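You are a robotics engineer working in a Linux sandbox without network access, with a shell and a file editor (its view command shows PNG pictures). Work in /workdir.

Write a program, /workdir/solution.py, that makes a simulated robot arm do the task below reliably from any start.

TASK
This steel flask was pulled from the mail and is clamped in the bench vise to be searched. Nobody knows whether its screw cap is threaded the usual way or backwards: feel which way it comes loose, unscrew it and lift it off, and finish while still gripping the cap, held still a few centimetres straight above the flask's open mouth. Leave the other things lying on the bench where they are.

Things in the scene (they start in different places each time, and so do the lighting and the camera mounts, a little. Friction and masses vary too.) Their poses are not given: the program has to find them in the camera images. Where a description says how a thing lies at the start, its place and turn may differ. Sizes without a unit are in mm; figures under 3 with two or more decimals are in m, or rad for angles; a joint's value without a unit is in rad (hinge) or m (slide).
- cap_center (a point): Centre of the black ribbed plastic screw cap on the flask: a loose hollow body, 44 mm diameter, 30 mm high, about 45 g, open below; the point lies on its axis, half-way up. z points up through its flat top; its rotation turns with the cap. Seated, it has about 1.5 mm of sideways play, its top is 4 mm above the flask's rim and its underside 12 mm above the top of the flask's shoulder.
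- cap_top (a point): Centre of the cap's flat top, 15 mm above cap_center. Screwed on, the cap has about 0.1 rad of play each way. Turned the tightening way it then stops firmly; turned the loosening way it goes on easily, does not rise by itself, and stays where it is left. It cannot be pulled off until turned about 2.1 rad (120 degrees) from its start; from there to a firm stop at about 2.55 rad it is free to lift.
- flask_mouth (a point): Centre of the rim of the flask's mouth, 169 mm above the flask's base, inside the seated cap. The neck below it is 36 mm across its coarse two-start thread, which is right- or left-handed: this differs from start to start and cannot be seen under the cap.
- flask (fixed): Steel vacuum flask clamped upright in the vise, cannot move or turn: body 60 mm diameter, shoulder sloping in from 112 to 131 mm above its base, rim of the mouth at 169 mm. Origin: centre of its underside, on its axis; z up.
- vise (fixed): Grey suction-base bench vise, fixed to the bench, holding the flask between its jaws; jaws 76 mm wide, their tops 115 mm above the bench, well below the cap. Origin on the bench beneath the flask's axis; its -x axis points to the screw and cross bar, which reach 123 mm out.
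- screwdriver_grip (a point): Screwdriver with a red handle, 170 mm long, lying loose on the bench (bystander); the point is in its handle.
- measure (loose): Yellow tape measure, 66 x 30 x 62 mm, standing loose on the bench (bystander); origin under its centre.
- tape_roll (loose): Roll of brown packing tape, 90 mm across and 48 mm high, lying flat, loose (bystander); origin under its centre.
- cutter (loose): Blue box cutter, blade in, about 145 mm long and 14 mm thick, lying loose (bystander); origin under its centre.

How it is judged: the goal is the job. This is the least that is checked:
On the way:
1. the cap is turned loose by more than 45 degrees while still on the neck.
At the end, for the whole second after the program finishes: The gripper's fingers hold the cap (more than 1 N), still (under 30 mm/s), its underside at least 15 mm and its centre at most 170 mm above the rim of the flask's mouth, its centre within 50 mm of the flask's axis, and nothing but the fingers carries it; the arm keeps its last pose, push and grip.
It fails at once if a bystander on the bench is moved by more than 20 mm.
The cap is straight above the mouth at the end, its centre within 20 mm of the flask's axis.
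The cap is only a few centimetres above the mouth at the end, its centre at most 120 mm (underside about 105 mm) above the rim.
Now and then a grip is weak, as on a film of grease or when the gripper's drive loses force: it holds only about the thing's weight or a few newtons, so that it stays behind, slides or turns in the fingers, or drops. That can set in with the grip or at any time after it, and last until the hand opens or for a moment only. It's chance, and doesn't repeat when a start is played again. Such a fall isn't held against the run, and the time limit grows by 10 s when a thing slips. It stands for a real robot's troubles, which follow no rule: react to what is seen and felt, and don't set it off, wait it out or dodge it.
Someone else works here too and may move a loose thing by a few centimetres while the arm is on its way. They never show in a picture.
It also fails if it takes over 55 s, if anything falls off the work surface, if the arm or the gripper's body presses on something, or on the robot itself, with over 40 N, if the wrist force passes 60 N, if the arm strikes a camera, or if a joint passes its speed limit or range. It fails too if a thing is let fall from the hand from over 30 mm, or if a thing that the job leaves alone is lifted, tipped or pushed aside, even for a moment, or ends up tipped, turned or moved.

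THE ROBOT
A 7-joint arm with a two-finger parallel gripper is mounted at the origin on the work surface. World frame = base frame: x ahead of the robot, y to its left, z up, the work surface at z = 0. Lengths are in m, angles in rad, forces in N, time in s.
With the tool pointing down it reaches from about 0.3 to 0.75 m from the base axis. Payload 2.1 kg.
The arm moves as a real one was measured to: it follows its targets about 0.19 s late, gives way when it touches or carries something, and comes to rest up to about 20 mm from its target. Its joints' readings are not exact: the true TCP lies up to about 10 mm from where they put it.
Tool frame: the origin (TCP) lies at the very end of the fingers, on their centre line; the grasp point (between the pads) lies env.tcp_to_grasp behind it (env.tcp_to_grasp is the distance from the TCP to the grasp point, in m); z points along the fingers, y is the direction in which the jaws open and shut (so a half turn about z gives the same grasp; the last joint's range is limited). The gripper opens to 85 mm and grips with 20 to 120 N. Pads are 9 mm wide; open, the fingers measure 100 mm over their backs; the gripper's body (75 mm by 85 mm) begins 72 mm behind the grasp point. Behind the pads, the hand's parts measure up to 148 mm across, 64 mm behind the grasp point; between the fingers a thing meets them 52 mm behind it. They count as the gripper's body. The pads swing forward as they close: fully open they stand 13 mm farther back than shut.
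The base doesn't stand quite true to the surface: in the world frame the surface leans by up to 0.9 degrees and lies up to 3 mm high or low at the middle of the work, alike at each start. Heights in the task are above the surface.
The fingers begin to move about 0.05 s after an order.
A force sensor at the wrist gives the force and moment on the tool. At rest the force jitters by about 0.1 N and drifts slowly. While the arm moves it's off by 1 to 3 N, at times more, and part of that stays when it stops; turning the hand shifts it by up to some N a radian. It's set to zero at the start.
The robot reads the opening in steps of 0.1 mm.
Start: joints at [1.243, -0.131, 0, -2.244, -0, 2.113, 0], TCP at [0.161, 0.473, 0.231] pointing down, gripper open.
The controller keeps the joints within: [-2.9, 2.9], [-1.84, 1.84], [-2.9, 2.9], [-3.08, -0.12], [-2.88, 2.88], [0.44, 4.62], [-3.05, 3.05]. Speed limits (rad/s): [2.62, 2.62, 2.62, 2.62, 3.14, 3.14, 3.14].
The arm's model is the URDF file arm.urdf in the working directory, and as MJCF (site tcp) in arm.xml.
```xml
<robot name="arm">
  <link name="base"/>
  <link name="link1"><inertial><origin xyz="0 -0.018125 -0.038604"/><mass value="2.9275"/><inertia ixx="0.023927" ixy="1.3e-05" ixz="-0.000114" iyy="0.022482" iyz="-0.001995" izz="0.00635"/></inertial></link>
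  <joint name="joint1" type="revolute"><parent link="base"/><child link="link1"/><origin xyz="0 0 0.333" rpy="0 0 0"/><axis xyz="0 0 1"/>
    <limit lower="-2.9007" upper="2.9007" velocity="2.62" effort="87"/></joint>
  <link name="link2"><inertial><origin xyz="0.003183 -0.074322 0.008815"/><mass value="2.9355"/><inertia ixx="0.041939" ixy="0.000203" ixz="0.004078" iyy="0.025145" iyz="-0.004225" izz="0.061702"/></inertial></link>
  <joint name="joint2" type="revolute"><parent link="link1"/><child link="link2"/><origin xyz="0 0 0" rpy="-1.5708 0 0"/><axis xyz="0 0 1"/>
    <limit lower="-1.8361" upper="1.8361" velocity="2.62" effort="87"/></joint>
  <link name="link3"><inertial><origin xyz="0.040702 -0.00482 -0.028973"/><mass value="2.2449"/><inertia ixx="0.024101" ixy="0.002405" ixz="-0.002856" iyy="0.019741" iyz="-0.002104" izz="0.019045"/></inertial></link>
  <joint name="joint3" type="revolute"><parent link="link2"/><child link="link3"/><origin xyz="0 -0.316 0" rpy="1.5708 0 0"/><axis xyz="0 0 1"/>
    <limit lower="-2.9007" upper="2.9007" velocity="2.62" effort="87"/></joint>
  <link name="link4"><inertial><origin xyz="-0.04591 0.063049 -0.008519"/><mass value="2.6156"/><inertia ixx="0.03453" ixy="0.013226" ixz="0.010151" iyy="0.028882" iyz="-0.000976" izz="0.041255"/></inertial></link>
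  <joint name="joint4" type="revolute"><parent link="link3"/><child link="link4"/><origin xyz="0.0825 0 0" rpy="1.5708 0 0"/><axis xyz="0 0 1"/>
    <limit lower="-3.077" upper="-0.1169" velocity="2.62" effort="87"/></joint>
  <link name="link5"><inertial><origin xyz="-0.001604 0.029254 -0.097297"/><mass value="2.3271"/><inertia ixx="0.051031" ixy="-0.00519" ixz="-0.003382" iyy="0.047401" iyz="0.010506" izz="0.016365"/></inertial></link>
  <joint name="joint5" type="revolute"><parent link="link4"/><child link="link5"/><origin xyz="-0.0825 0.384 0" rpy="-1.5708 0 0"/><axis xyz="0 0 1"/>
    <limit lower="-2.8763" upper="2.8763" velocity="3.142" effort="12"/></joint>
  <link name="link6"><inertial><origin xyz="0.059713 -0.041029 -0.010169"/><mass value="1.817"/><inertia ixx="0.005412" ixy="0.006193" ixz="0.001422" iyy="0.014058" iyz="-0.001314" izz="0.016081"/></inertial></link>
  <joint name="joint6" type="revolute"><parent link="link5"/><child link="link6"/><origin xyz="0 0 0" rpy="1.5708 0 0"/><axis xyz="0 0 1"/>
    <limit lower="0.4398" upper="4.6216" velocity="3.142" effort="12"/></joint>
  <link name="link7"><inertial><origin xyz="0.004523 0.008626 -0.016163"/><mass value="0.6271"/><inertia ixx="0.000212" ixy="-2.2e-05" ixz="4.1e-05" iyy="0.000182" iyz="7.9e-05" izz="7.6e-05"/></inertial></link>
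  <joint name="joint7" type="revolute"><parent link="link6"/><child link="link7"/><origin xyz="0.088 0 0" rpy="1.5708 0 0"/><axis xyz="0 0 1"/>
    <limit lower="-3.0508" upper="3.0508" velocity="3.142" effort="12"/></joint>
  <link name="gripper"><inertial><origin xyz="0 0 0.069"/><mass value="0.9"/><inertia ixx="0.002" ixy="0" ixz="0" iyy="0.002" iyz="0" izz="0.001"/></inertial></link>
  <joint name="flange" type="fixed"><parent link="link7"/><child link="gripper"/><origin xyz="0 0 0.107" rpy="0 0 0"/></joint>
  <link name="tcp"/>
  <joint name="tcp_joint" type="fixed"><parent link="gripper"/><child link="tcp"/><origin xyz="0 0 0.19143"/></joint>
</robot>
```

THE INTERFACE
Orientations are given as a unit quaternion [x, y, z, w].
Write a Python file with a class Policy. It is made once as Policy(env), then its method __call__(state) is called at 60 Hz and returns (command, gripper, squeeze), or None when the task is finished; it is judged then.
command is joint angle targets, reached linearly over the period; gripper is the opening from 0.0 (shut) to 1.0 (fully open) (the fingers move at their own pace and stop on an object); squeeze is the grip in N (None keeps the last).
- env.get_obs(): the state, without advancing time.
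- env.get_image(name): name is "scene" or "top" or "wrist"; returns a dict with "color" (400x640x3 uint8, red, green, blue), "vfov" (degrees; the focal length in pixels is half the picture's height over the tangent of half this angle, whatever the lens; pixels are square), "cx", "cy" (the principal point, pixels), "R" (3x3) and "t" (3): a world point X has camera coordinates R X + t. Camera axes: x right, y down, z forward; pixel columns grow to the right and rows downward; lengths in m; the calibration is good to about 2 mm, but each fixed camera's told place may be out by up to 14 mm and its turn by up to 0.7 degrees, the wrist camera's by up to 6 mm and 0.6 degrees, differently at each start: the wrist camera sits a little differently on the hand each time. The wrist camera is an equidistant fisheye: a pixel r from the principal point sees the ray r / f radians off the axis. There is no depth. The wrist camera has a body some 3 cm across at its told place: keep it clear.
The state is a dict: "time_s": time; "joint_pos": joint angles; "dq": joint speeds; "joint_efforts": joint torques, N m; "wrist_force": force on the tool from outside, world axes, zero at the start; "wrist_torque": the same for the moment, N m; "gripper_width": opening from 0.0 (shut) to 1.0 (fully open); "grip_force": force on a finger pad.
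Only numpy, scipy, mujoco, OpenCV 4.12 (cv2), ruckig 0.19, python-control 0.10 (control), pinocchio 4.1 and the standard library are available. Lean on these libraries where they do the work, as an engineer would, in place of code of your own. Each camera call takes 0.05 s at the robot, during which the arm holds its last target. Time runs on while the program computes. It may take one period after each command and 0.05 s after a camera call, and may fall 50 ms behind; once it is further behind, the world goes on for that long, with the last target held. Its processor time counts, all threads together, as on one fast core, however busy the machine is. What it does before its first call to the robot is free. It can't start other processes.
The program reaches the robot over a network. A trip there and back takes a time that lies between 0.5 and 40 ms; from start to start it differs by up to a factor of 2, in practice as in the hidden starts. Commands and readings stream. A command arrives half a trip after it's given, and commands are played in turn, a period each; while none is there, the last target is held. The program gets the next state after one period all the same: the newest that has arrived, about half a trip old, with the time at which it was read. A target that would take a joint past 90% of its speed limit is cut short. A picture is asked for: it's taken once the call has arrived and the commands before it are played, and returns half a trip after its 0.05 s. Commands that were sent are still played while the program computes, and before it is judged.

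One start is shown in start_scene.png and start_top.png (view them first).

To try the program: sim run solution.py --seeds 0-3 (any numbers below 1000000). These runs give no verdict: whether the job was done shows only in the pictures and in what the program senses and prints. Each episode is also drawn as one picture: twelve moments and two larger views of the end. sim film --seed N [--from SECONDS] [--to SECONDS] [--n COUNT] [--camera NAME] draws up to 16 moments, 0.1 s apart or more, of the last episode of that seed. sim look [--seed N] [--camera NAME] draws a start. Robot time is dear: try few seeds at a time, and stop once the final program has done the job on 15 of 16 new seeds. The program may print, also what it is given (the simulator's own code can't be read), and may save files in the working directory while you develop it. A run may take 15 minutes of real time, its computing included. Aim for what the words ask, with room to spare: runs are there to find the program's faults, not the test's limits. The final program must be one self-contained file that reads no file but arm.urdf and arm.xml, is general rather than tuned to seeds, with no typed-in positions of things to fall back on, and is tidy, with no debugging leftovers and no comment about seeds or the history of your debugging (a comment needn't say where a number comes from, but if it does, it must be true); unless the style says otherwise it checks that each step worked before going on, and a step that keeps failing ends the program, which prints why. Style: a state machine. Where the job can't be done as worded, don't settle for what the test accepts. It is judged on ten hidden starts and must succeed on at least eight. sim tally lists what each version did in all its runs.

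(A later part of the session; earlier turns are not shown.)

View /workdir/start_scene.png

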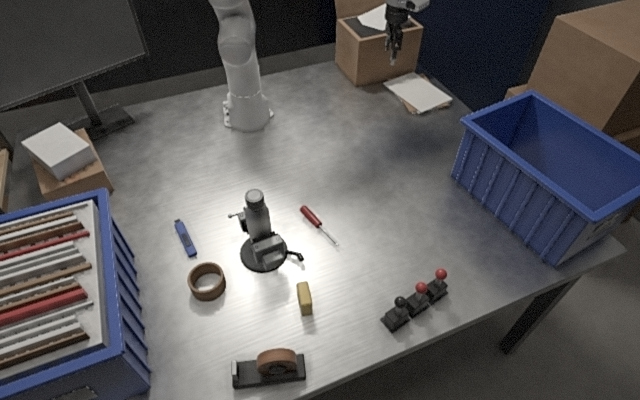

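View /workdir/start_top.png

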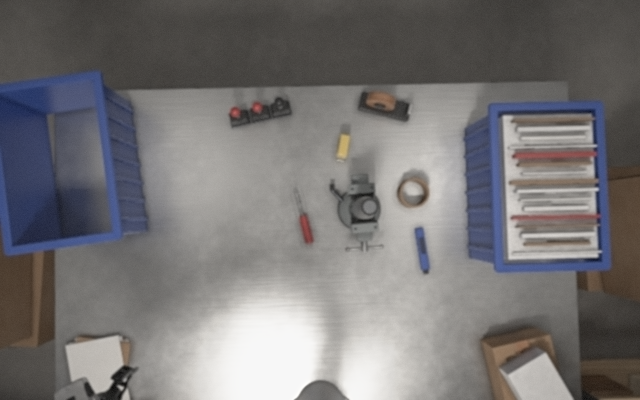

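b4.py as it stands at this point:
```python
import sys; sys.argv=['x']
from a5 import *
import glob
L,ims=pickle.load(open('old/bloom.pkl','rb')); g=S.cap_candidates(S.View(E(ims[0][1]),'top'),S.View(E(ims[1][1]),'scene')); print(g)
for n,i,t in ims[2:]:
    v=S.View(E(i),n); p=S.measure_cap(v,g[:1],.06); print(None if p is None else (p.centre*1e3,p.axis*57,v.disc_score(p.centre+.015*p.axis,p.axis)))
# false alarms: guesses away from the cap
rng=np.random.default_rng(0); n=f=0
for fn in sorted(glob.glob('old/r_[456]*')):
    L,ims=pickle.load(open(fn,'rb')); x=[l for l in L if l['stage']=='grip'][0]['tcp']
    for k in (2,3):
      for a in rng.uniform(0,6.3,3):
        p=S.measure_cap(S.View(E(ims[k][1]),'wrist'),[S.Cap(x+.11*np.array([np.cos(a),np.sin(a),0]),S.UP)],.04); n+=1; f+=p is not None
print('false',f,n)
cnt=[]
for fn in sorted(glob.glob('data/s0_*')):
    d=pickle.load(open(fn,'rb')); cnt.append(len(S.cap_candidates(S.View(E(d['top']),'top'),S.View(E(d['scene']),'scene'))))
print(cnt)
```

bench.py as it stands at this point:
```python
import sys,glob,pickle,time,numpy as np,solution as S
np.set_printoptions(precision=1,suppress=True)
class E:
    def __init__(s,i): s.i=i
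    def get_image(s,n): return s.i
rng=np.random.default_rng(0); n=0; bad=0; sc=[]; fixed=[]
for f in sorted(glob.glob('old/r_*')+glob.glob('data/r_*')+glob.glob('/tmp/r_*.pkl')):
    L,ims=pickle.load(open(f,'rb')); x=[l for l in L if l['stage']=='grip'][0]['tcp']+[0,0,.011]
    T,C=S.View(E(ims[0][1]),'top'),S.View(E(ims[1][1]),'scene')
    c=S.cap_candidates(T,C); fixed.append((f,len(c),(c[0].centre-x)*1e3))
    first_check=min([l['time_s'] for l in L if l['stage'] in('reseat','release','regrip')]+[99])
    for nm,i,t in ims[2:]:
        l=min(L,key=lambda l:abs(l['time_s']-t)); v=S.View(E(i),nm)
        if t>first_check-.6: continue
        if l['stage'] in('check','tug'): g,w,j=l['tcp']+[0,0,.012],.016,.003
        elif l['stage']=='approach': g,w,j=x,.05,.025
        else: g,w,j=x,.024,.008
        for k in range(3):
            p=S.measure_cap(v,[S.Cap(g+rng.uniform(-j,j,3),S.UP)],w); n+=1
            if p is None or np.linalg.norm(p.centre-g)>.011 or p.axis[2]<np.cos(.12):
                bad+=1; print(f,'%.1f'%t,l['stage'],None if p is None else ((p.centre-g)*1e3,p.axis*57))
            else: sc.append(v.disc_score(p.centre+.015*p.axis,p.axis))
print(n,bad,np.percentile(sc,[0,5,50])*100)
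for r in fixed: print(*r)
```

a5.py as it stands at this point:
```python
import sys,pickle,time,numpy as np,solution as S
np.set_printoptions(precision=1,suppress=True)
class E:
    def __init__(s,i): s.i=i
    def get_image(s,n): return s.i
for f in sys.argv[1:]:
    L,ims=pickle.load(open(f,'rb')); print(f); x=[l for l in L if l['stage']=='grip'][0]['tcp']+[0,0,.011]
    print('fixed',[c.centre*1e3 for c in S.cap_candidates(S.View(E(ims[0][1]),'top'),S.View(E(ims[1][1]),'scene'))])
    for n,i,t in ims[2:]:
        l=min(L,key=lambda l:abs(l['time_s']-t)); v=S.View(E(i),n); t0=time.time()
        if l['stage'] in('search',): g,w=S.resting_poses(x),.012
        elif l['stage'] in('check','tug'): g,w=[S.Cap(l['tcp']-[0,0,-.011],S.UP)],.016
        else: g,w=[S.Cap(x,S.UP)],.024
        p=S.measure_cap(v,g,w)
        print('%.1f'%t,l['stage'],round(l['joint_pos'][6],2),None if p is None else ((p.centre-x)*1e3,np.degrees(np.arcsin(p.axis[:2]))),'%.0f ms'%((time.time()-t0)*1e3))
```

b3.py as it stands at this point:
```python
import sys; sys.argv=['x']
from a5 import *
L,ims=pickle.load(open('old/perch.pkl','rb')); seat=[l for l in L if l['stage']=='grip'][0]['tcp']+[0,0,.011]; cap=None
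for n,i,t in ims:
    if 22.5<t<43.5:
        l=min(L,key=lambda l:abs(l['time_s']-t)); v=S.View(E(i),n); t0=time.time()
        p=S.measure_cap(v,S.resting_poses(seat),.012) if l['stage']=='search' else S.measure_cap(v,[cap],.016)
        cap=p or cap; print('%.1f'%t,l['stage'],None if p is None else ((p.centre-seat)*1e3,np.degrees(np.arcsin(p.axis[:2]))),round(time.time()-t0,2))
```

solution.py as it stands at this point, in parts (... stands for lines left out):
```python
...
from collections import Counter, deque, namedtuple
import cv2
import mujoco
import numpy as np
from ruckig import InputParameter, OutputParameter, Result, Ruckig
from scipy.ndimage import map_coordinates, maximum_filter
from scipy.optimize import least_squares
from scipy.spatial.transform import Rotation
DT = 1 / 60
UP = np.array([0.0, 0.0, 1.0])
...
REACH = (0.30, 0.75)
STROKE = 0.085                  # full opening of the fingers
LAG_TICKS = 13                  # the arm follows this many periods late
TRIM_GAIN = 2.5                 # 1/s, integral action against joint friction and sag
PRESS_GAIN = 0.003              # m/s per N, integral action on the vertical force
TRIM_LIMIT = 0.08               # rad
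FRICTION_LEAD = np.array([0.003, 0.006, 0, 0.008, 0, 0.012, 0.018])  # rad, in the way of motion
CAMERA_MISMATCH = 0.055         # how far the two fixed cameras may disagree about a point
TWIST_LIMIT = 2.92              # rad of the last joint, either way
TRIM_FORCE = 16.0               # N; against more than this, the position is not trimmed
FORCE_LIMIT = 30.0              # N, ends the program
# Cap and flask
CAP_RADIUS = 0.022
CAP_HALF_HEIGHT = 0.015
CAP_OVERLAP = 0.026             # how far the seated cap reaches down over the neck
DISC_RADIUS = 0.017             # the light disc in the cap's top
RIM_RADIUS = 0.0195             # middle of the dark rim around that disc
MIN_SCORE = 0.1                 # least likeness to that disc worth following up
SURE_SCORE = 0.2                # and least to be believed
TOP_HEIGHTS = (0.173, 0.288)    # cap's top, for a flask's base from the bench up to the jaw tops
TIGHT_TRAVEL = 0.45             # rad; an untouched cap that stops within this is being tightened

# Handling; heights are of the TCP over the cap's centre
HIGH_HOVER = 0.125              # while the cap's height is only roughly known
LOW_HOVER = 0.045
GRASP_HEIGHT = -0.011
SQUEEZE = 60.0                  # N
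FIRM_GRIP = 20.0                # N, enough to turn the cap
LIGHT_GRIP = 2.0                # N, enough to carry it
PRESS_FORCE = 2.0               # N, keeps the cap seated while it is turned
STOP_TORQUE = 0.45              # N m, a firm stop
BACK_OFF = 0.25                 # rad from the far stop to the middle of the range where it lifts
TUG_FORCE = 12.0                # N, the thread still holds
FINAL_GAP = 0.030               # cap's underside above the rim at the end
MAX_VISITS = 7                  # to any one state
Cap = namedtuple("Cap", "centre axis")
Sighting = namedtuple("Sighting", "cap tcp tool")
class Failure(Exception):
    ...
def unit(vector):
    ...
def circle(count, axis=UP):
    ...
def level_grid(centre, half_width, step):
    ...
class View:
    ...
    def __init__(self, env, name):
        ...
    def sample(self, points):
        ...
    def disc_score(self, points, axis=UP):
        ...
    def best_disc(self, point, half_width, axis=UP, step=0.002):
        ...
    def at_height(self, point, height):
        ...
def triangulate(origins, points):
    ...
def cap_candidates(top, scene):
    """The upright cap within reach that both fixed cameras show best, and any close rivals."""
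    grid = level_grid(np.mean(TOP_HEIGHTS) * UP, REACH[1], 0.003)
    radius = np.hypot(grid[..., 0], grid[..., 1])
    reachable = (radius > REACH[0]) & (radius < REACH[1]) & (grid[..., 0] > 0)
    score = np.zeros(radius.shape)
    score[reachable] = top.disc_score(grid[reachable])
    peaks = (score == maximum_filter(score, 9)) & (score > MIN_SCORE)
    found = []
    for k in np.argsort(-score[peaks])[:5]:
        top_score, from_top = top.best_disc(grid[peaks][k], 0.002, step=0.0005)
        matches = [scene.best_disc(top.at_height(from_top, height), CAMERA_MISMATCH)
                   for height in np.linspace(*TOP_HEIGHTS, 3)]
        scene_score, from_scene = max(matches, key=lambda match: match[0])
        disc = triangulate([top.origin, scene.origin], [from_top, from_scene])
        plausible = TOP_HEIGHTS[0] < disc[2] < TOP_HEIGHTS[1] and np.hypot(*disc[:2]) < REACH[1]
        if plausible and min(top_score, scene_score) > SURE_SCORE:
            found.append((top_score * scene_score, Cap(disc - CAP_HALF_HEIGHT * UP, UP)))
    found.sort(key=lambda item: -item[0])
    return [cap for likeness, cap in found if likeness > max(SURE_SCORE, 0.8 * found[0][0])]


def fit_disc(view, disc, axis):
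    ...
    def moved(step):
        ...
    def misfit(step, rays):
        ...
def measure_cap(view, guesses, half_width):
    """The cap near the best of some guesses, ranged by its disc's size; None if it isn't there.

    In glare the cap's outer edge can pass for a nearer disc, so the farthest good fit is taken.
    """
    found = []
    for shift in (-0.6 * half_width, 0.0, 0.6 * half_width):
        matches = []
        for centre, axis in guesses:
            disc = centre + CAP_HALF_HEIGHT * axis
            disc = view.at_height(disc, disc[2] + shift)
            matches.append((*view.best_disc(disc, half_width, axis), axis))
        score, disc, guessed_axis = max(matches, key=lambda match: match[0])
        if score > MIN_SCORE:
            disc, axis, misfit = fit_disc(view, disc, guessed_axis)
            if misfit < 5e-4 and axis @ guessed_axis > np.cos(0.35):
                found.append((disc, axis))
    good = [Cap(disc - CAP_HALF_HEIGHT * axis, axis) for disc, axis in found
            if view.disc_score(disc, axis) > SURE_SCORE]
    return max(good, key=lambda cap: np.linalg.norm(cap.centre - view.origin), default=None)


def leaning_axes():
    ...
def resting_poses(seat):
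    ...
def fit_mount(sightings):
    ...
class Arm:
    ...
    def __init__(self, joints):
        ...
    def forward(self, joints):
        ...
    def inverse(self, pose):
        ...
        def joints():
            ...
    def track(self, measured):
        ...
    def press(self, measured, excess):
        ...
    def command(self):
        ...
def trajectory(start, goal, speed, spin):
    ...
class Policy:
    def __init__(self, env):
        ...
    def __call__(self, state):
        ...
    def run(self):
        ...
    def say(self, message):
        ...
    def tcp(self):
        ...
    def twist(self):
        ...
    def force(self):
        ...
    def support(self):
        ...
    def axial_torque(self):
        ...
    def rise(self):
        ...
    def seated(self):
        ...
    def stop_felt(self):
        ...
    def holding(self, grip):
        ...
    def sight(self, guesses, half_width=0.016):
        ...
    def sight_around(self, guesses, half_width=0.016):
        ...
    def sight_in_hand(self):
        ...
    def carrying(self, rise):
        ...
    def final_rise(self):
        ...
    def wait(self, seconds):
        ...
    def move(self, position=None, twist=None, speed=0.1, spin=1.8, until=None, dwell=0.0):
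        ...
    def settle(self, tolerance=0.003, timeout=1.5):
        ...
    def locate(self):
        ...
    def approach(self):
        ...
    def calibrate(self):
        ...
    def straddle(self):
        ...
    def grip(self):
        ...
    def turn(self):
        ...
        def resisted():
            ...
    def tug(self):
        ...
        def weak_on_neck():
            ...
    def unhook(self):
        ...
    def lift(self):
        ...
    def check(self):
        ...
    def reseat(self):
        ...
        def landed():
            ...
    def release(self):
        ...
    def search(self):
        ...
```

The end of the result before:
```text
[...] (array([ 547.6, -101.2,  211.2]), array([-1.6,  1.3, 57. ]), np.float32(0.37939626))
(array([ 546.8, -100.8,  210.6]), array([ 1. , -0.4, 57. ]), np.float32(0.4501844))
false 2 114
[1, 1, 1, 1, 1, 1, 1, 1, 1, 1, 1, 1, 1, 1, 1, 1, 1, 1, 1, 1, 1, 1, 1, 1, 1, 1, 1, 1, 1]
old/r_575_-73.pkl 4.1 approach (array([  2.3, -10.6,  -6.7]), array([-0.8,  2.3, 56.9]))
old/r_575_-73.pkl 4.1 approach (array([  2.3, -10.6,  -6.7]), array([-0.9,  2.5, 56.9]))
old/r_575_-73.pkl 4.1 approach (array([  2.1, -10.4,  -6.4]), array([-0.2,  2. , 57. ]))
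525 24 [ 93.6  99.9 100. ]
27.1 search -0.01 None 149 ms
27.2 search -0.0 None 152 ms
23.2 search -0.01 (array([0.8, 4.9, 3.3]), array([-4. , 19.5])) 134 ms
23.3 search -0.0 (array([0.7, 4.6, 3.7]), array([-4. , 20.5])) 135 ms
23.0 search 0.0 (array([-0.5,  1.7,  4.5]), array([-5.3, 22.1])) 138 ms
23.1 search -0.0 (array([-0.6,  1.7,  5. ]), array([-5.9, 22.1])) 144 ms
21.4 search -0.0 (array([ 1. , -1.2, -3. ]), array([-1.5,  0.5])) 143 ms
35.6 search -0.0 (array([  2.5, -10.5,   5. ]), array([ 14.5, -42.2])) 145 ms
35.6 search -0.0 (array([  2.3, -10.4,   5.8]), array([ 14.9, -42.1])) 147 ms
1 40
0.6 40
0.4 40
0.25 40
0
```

```bash
cd /workdir; python - <<'E'
s=open('solution.py').read()
def rep(a,b):
    global s
    assert s.count(a)==1,a
    s=s.replace(a,b)
rep('''SURE_SCORE = 0.2                # and least to be believed
''','''FAR_SCORE = 0.2                 # least to be believed from the fixed cameras
NEAR_SCORE = 0.65               # and from the wrist camera
''')
rep("view.disc_score(disc, axis) > SURE_SCORE","view.disc_score(disc, axis) > NEAR_SCORE")
s=s.replace("SURE_SCORE","FAR_SCORE")
open('solution.py','w').write(s)
E
python b4.py; python bench.py | grep -v 'pkl [0-9] \[' | grep -v 610_-91 | tail -2; python a5.py /tmp/r_*.pkl | grep search;python b3.py | grep -c None; sim run solution.py --seeds 301 | grep -v drawn
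```

```text
[Cap(centre=array([ 0.6, -0.1,  0.2]), axis=array([0., 0., 1.]))]
None
None
None
false 0 114
[1, 1, 1, 1, 1, 1, 1, 1, 1, 1, 1, 1, 1, 1, 1, 1, 1, 1, 1, 1, 1, 1, 1, 1, 1, 1, 1, 1, 1]
old/r_575_-73.pkl 4.1 approach (array([  2.1, -10.4,  -6.4]), array([-0.2,  2. , 57. ]))
525 24 [ 93.6  99.9 100. ]
27.1 search -0.01 None 150 ms
27.2 search -0.0 None 154 ms
23.2 search -0.01 (array([0.8, 4.9, 3.3]), array([-4. , 19.5])) 131 ms
23.3 search -0.0 (array([0.7, 4.6, 3.7]), array([-4. , 20.5])) 134 ms
23.0 search 0.0 (array([-0.5,  1.7,  4.5]), array([-5.3, 22.1])) 139 ms
23.1 search -0.0 (array([-0.6,  1.7,  5. ]), array([-5.9, 22.1])) 134 ms
21.4 search -0.0 (array([ 1. , -1.2, -3. ]), array([-1.5,  0.5])) 132 ms
35.6 search -0.0 (array([  2.5, -10.5,   5. ]), array([ 14.5, -42.2])) 140 ms
35.6 search -0.0 (array([  2. , -10.3,   6.4]), array([ 15.3, -42.1])) 143 ms
0
seed 301: ran (30.77 s, 0.45 s of it while the program computed)
  peaks (forces smoothed over 0.04 s; joint_speed as a share of its limit): {'wrist_N': 5.54, 'joint_speed': 0.58}
  printed:
      4.5 s  cap not seen: looking from another side
      6.2 s  cap not seen: looking from another side
     15.8 s  cap at [ 0.5486 -0.0927  0.2184], wrist camera off by [-3.7 -1.6] mm
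     21.5 s  firm stop after 0.08 rad anticlockwise
     25.7 s  firm stop after 2.72 rad clockwise
     29.5 s  done: cap held 33 mm above the rim, 0.3 mm off the axis
1 run
```

```bash
cd /workdir; awk 'length>100{print "long",FNR}' solution.py; md5sum solution.py; sim run solution.py --seeds 400-407 | grep -v drawn
```

```text
9f7c2debad416e8dac0131d27677191f  solution.py
seed 400: ran (21.88 s, 0.35 s of it while the program computed)
  peaks (forces smoothed over 0.04 s; joint_speed as a share of its limit): {'wrist_N': 5.4, 'joint_speed': 0.58}
  printed:
      9.0 s  cap at [0.5393 0.0758 0.2227], wrist camera off by [-3.2  2. ] mm
     16.8 s  firm stop after 2.57 rad anticlockwise
     20.6 s  done: cap held 30 mm above the rim, 0.9 mm off the axis
seed 401: ran (23.71 s, 0.35 s of it while the program computed)
  peaks (forces smoothed over 0.04 s; joint_speed as a share of its limit): {'wrist_N': 4.99, 'joint_speed': 0.57}
  printed:
      9.2 s  cap at [ 0.5958 -0.0276  0.223 ], wrist camera off by [ 2.1 -1. ] mm
     18.6 s  firm stop after 2.60 rad anticlockwise
     22.4 s  done: cap held 29 mm above the rim, 1.4 mm off the axis
seed 402: ran (23.8 s, 0.35 s of it while the program computed)
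  peaks (forces smoothed over 0.04 s; joint_speed as a share of its limit): {'wrist_N': 7.48, 'joint_speed': 0.58}
  printed:
      9.0 s  cap at [0.5361 0.0958 0.2186], wrist camera off by [-3.   0.5] mm
     14.3 s  firm stop after 0.11 rad anticlockwise
     18.6 s  firm stop after 2.72 rad clockwise
     22.5 s  done: cap held 33 mm above the rim, 0.5 mm off the axis
seed 403: ran (21.92 s, 0.33 s of it while the program computed)
  peaks (forces smoothed over 0.04 s; joint_speed as a share of its limit): {'wrist_N': 6.3, 'joint_speed': 0.58}
  printed:
      9.0 s  cap at [0.456  0.1312 0.2225], wrist camera off by [1.  4.1] mm
     16.9 s  firm stop after 2.60 rad anticlockwise
     20.6 s  done: cap held 30 mm above the rim, 0.5 mm off the axis
seed 404: ran (22.86 s, 0.24 s of it while the program computed)
  peaks (forces smoothed over 0.04 s; joint_speed as a share of its limit): {'wrist_N': 4.77, 'joint_speed': 0.58}
  printed:
      9.0 s  cap at [0.5255 0.006  0.2228], wrist camera off by [1.3 5.9] mm
     17.7 s  firm stop after 2.61 rad anticlockwise
     21.6 s  done: cap held 32 mm above the rim, 0.6 mm off the axis
seed 405: ran (22.16 s, 0.28 s of it while the program computed)
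  peaks (forces smoothed over 0.04 s; joint_speed as a share of its limit): {'wrist_N': 5.53, 'joint_speed': 0.58}
  printed:
      9.2 s  cap at [ 0.593  -0.0998  0.2217], wrist camera off by [-2.1  2.2] mm
     17.1 s  firm stop after 2.59 rad anticlockwise
     20.9 s  done: cap held 30 mm above the rim, 0.4 mm off the axis
seed 406: ran (22.9 s, 0.25 s of it while the program computed)
  peaks (forces smoothed over 0.04 s; joint_speed as a share of its limit): {'wrist_N': 6.16, 'joint_speed': 0.57}
  printed:
      9.2 s  cap at [ 0.4853 -0.0419  0.2183], wrist camera off by [0.7 3.6] mm
     17.8 s  firm stop after 2.59 rad anticlockwise
     21.6 s  done: cap held 30 mm above the rim, 1.8 mm off the axis
seed 407: ran (34.04 s, 0.26 s of it while the program computed)
  peaks (forces smoothed over 0.04 s; joint_speed as a share of its limit): {'wrist_N': 6.01, 'joint_speed': 0.58}
  printed:
      9.2 s  cap at [ 0.5497 -0.0088  0.2243], wrist camera off by [ 3.2 -0.5] mm
     17.7 s  weak grip: 2.58 rad turned without feeling a stop
     24.0 s  no firm grip on the cap
     26.3 s  no firm grip on the cap
     28.9 s  firm stop after 0.15 rad anticlockwise
     32.7 s  done: cap held 31 mm above the rim, 0.3 mm off the axis
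8 run
```

```bash
cd /workdir; sim run solution.py --seeds 408-415 | grep -v drawn; python - <<'E'
import cv2,glob,numpy as np
R=[]
for s in range(400,416):
    I=cv2.imread(sorted(glob.glob(f'pics/film_*_{s}.png'))[-1])
    a,b=I[0:225,0:300][60:190,50:210],I[450:675,900:1200][60:190,50:210]
    c=cv2.resize(np.hstack([a,b]),None,fx=1.5,fy=1.5,interpolation=cv2.INTER_CUBIC); w=cv2.resize(I[820:1020,60:540],(480,200))
    t=np.vstack([c,w]); cv2.putText(t,str(s),(4,16),0,.6,(0,255,255),2); R.append(t)
cv2.imwrite('m.png',np.vstack([np.hstack(R[i:i+4]) for i in range(0,16,4)]))
E
```

View /workdir/m.png

```text
seed 408: ran (23.16 s, 0.37 s of it while the program computed)
  peaks (forces smoothed over 0.04 s; joint_speed as a share of its limit): {'wrist_N': 8.36, 'joint_speed': 0.57}
  printed:
      9.4 s  cap at [ 0.5709 -0.0888  0.2218], wrist camera off by [-3.4 -4.7] mm
     14.0 s  firm stop after 0.11 rad anticlockwise
     18.2 s  firm stop after 2.71 rad clockwise
     21.9 s  done: cap held 32 mm above the rim, 0.9 mm off the axis
seed 409: ran (25.25 s, 0.34 s of it while the program computed)
  peaks (forces smoothed over 0.04 s; joint_speed as a share of its limit): {'wrist_N': 5.66, 'joint_speed': 0.57}
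  printed:
      9.2 s  cap at [ 0.5391 -0.0491  0.2213], wrist camera off by [-6.3  1.6] mm
     12.3 s  no firm grip on the cap
     15.9 s  firm stop after 0.09 rad anticlockwise
     20.1 s  firm stop after 2.72 rad clockwise
     23.9 s  done: cap held 32 mm above the rim, 0.9 mm off the axis
seed 410: ran (21.92 s, 0.34 s of it while the program computed)
  peaks (forces smoothed over 0.04 s; joint_speed as a share of its limit): {'wrist_N': 5.55, 'joint_speed': 0.57}
  printed:
      8.8 s  cap at [0.5729 0.1715 0.2182], wrist camera off by [-6.7 -1. ] mm
     16.8 s  firm stop after 2.63 rad anticlockwise
     20.6 s  done: cap held 32 mm above the rim, 0.6 mm off the axis
seed 411: ran (28.12 s, 0.34 s of it while the program computed)
  peaks (forces smoothed over 0.04 s; joint_speed as a share of its limit): {'wrist_N': 5.7, 'joint_speed': 0.58}
  printed:
      8.8 s  cap at [0.5199 0.1046 0.2262], wrist camera off by [-4.7 -0.6] mm
     14.3 s  firm stop after 0.15 rad anticlockwise
     15.7 s  weak grip: 0.75 rad turned without feeling a stop
     23.0 s  firm stop after 1.97 rad clockwise
     26.8 s  done: cap held 32 mm above the rim, 0.7 mm off the axis
seed 412: ran (22.98 s, 0.33 s of it while the program computed)
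  peaks (forces smoothed over 0.04 s; joint_speed as a share of its limit): {'wrist_N': 5.16, 'joint_speed': 0.58}
  printed:
      9.1 s  cap at [ 0.5828 -0.0088  0.2256], wrist camera off by [ 1.7 -2.2] mm
     13.6 s  firm stop after 0.16 rad anticlockwise
     17.8 s  firm stop after 2.73 rad clockwise
     21.7 s  done: cap held 32 mm above the rim, 2.5 mm off the axis
seed 413: ran (23.81 s, 0.33 s of it while the program computed)
  peaks (forces smoothed over 0.04 s; joint_speed as a share of its limit): {'wrist_N': 5.09, 'joint_speed': 0.58}
  printed:
      9.2 s  cap at [ 0.5104 -0.0121  0.217 ], wrist camera off by [-1.9 -2.5] mm
     14.5 s  firm stop after 0.14 rad anticlockwise
     18.7 s  firm stop after 2.72 rad clockwise
     22.5 s  done: cap held 31 mm above the rim, 0.6 mm off the axis
seed 414: ran (22.1 s, 0.28 s of it while the program computed)
  peaks (forces smoothed over 0.04 s; joint_speed as a share of its limit): {'wrist_N': 5.14, 'joint_speed': 0.57}
  printed:
      9.1 s  cap at [ 0.5961 -0.0277  0.2223], wrist camera off by [-3. -2.] mm
     17.0 s  firm stop after 2.59 rad anticlockwise
     20.8 s  done: cap held 30 mm above the rim, 1.8 mm off the axis
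seed 415: ran (21.99 s, 0.25 s of it while the program computed)
  peaks (forces smoothed over 0.04 s; joint_speed as a share of its limit): {'wrist_N': 5.36, 'joint_speed': 0.58}
  printed:
      9.0 s  cap at [0.591  0.0566 0.218 ], wrist camera off by [ 1.8 -2.9] mm
     12.6 s  firm stop after 0.12 rad anticlockwise
     16.9 s  firm stop after 2.72 rad clockwise
     20.7 s  done: cap held 31 mm above the rim, 0.9 mm off the axis
8 run
```

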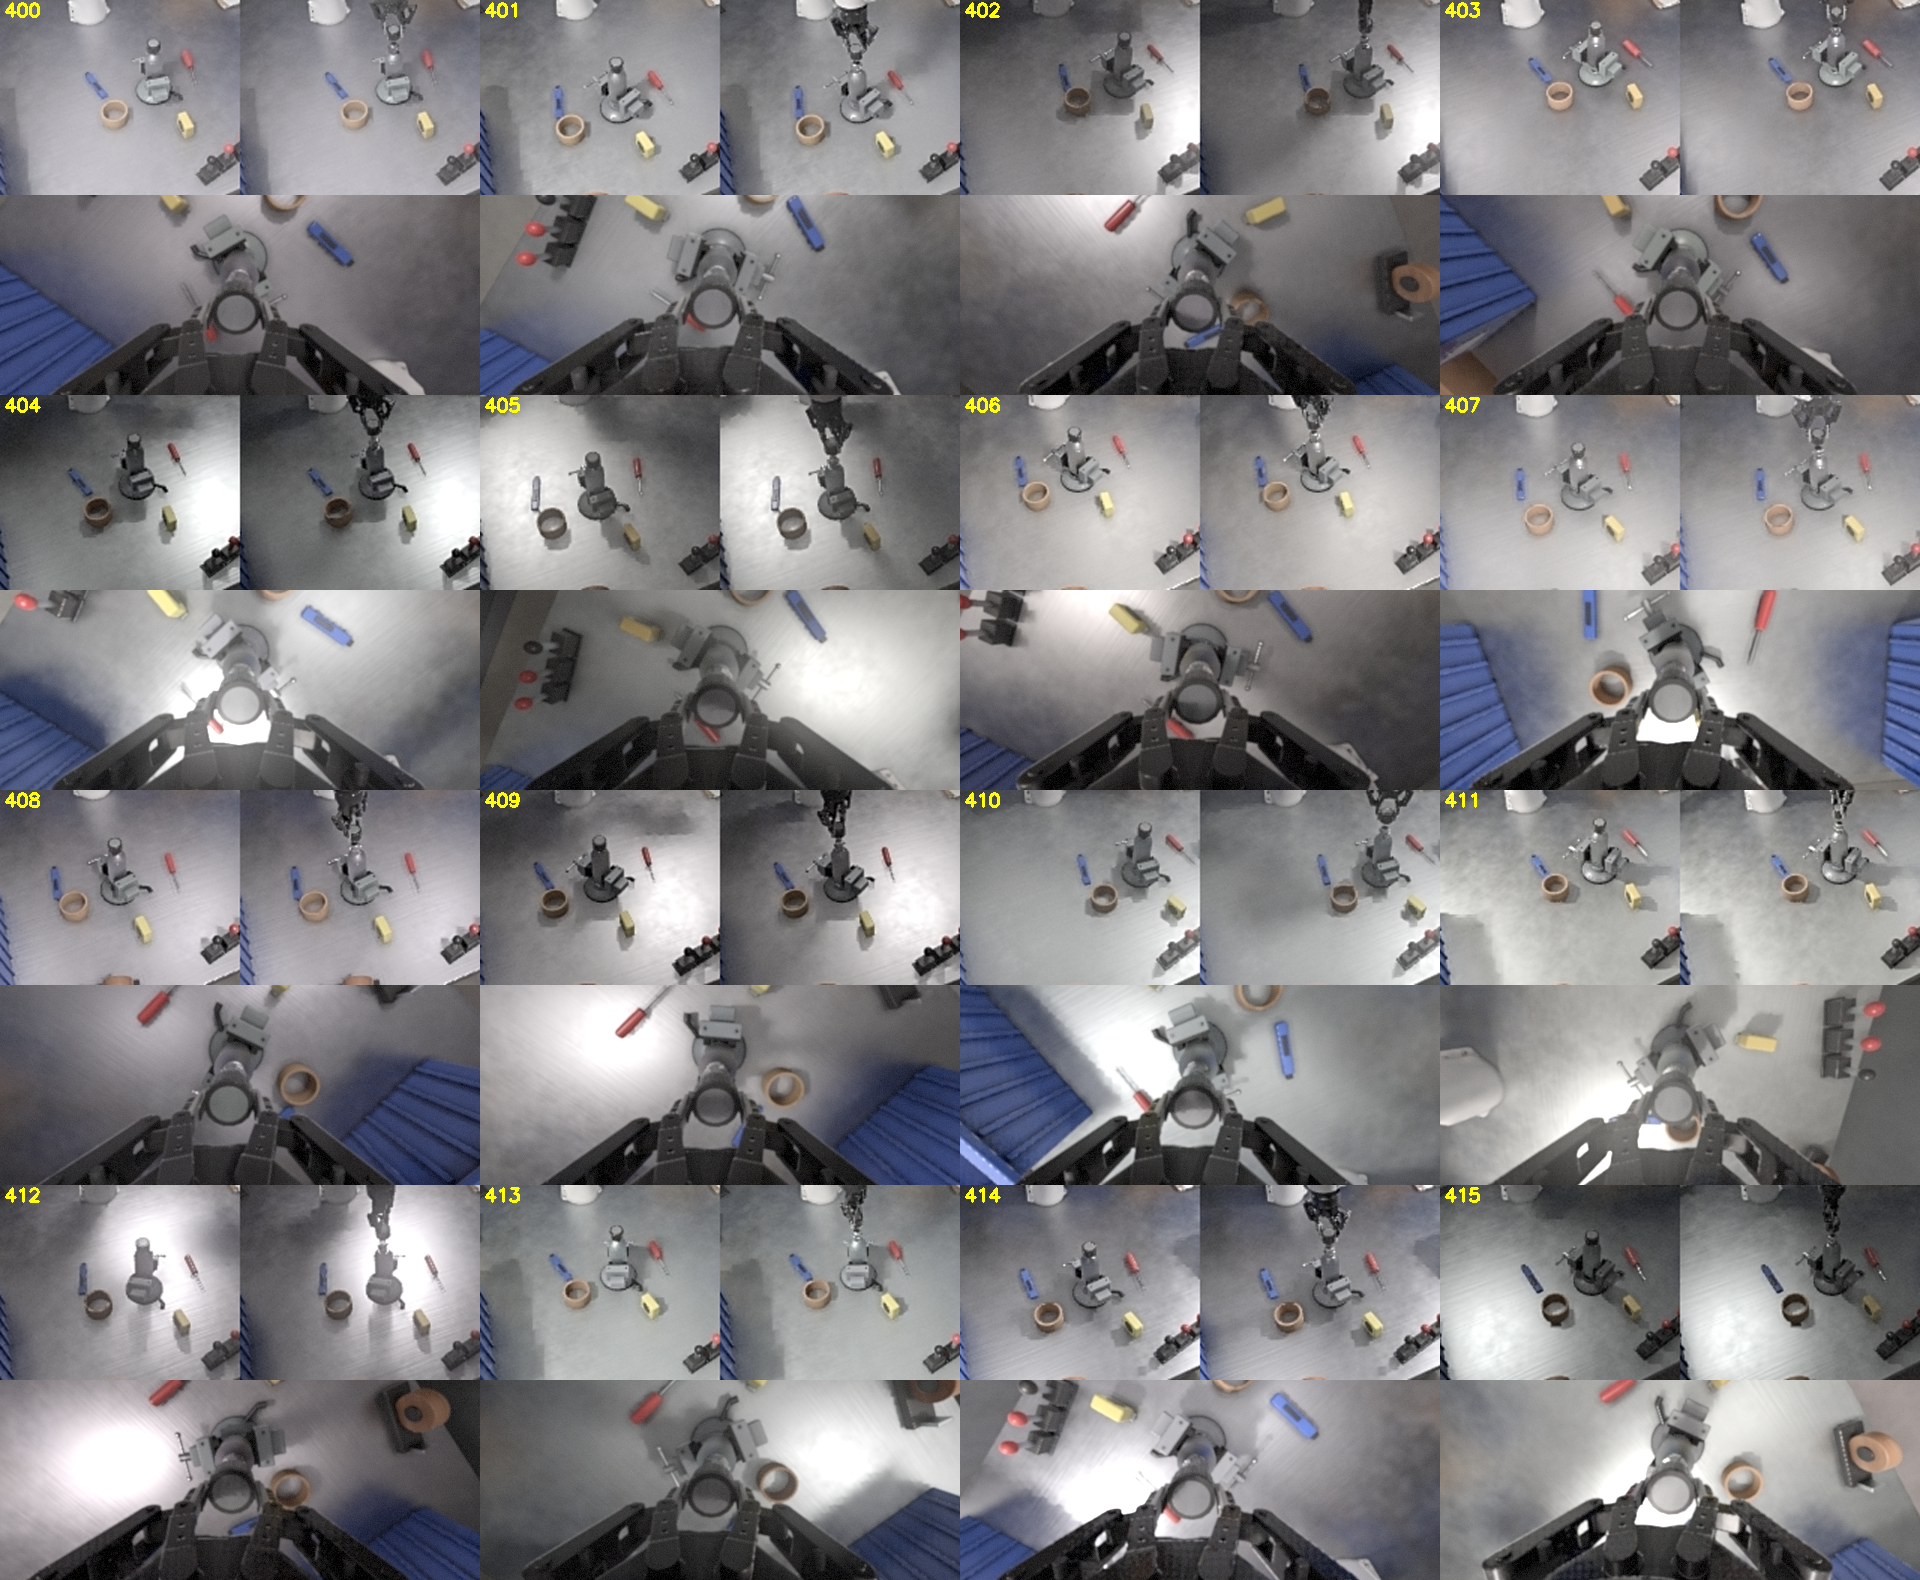

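```bash
cd /workdir; mkdir -p development; mv a[1-5].py b[2-4].py bench.py c.py dev.py f[0A-E].py pl.py probe?.py v0.py w.py m*.png l.txt data old development/; rm -rf __pycache__; md5sum solution.py; ls; sim tally | tail -12
```

```text
9f7c2debad416e8dac0131d27677191f  solution.py
arm.urdf
arm.xml
development
pics
solution.py
start_scene.png
start_top.png
version 5, fC.py: 4 runs, on seeds 6-7; peak wrist force 6 N, highest fall 33 mm, largest shift of a thing to be left alone 0 mm
version 6, fD.py: 2 runs, on seeds 8-9; peak wrist force 7 N, highest fall 189 mm, largest shift of a thing to be left alone 0 mm
version 7, fD.py: 2 runs, on seeds 9,14; peak wrist force 8 N, highest fall 0 mm, largest shift of a thing to be left alone 0 mm
version 8, fE.py: 1 runs, on seeds 7; peak wrist force 6 N, highest fall 0 mm, largest shift of a thing to be left alone 0 mm
version 9, fB.py: 1 runs, on seeds 10; peak wrist force 6 N, highest fall 0 mm, largest shift of a thing to be left alone 0 mm
version 10, fC.py: 3 runs, on seeds 7,11-12; peak wrist force 28 N, highest fall 37 mm, largest shift of a thing to be left alone 0 mm
version 11, fC.py: 9 runs, on seeds 7,11-13; peak wrist force 58 N, highest fall 37 mm, largest shift of a thing to be left alone 0 mm
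version 12, solution.py: 8 runs, on seeds 100-107; peak wrist force 8 N, highest fall 0 mm, largest shift of a thing to be left alone 0 mm
version 13, probe0.py: 24 runs, on seeds 200-223; peak wrist force 0 N, highest fall 0 mm, largest shift of a thing to be left alone 0 mm
version 14, solution.py: 8 runs, on seeds 300-307; peak wrist force 71 N, highest fall 0 mm, largest shift of a thing to be left alone 0 mm
version 15, f0.py: 1 runs, on seeds 301; peak wrist force 2 N, highest fall 0 mm, largest shift of a thing to be left alone 0 mm
version 16, solution.py as it stands: 17 runs, on seeds 301,400-415; peak wrist force 8 N, highest fall 0 mm, largest shift of a thing to be left alone 0 mm
```

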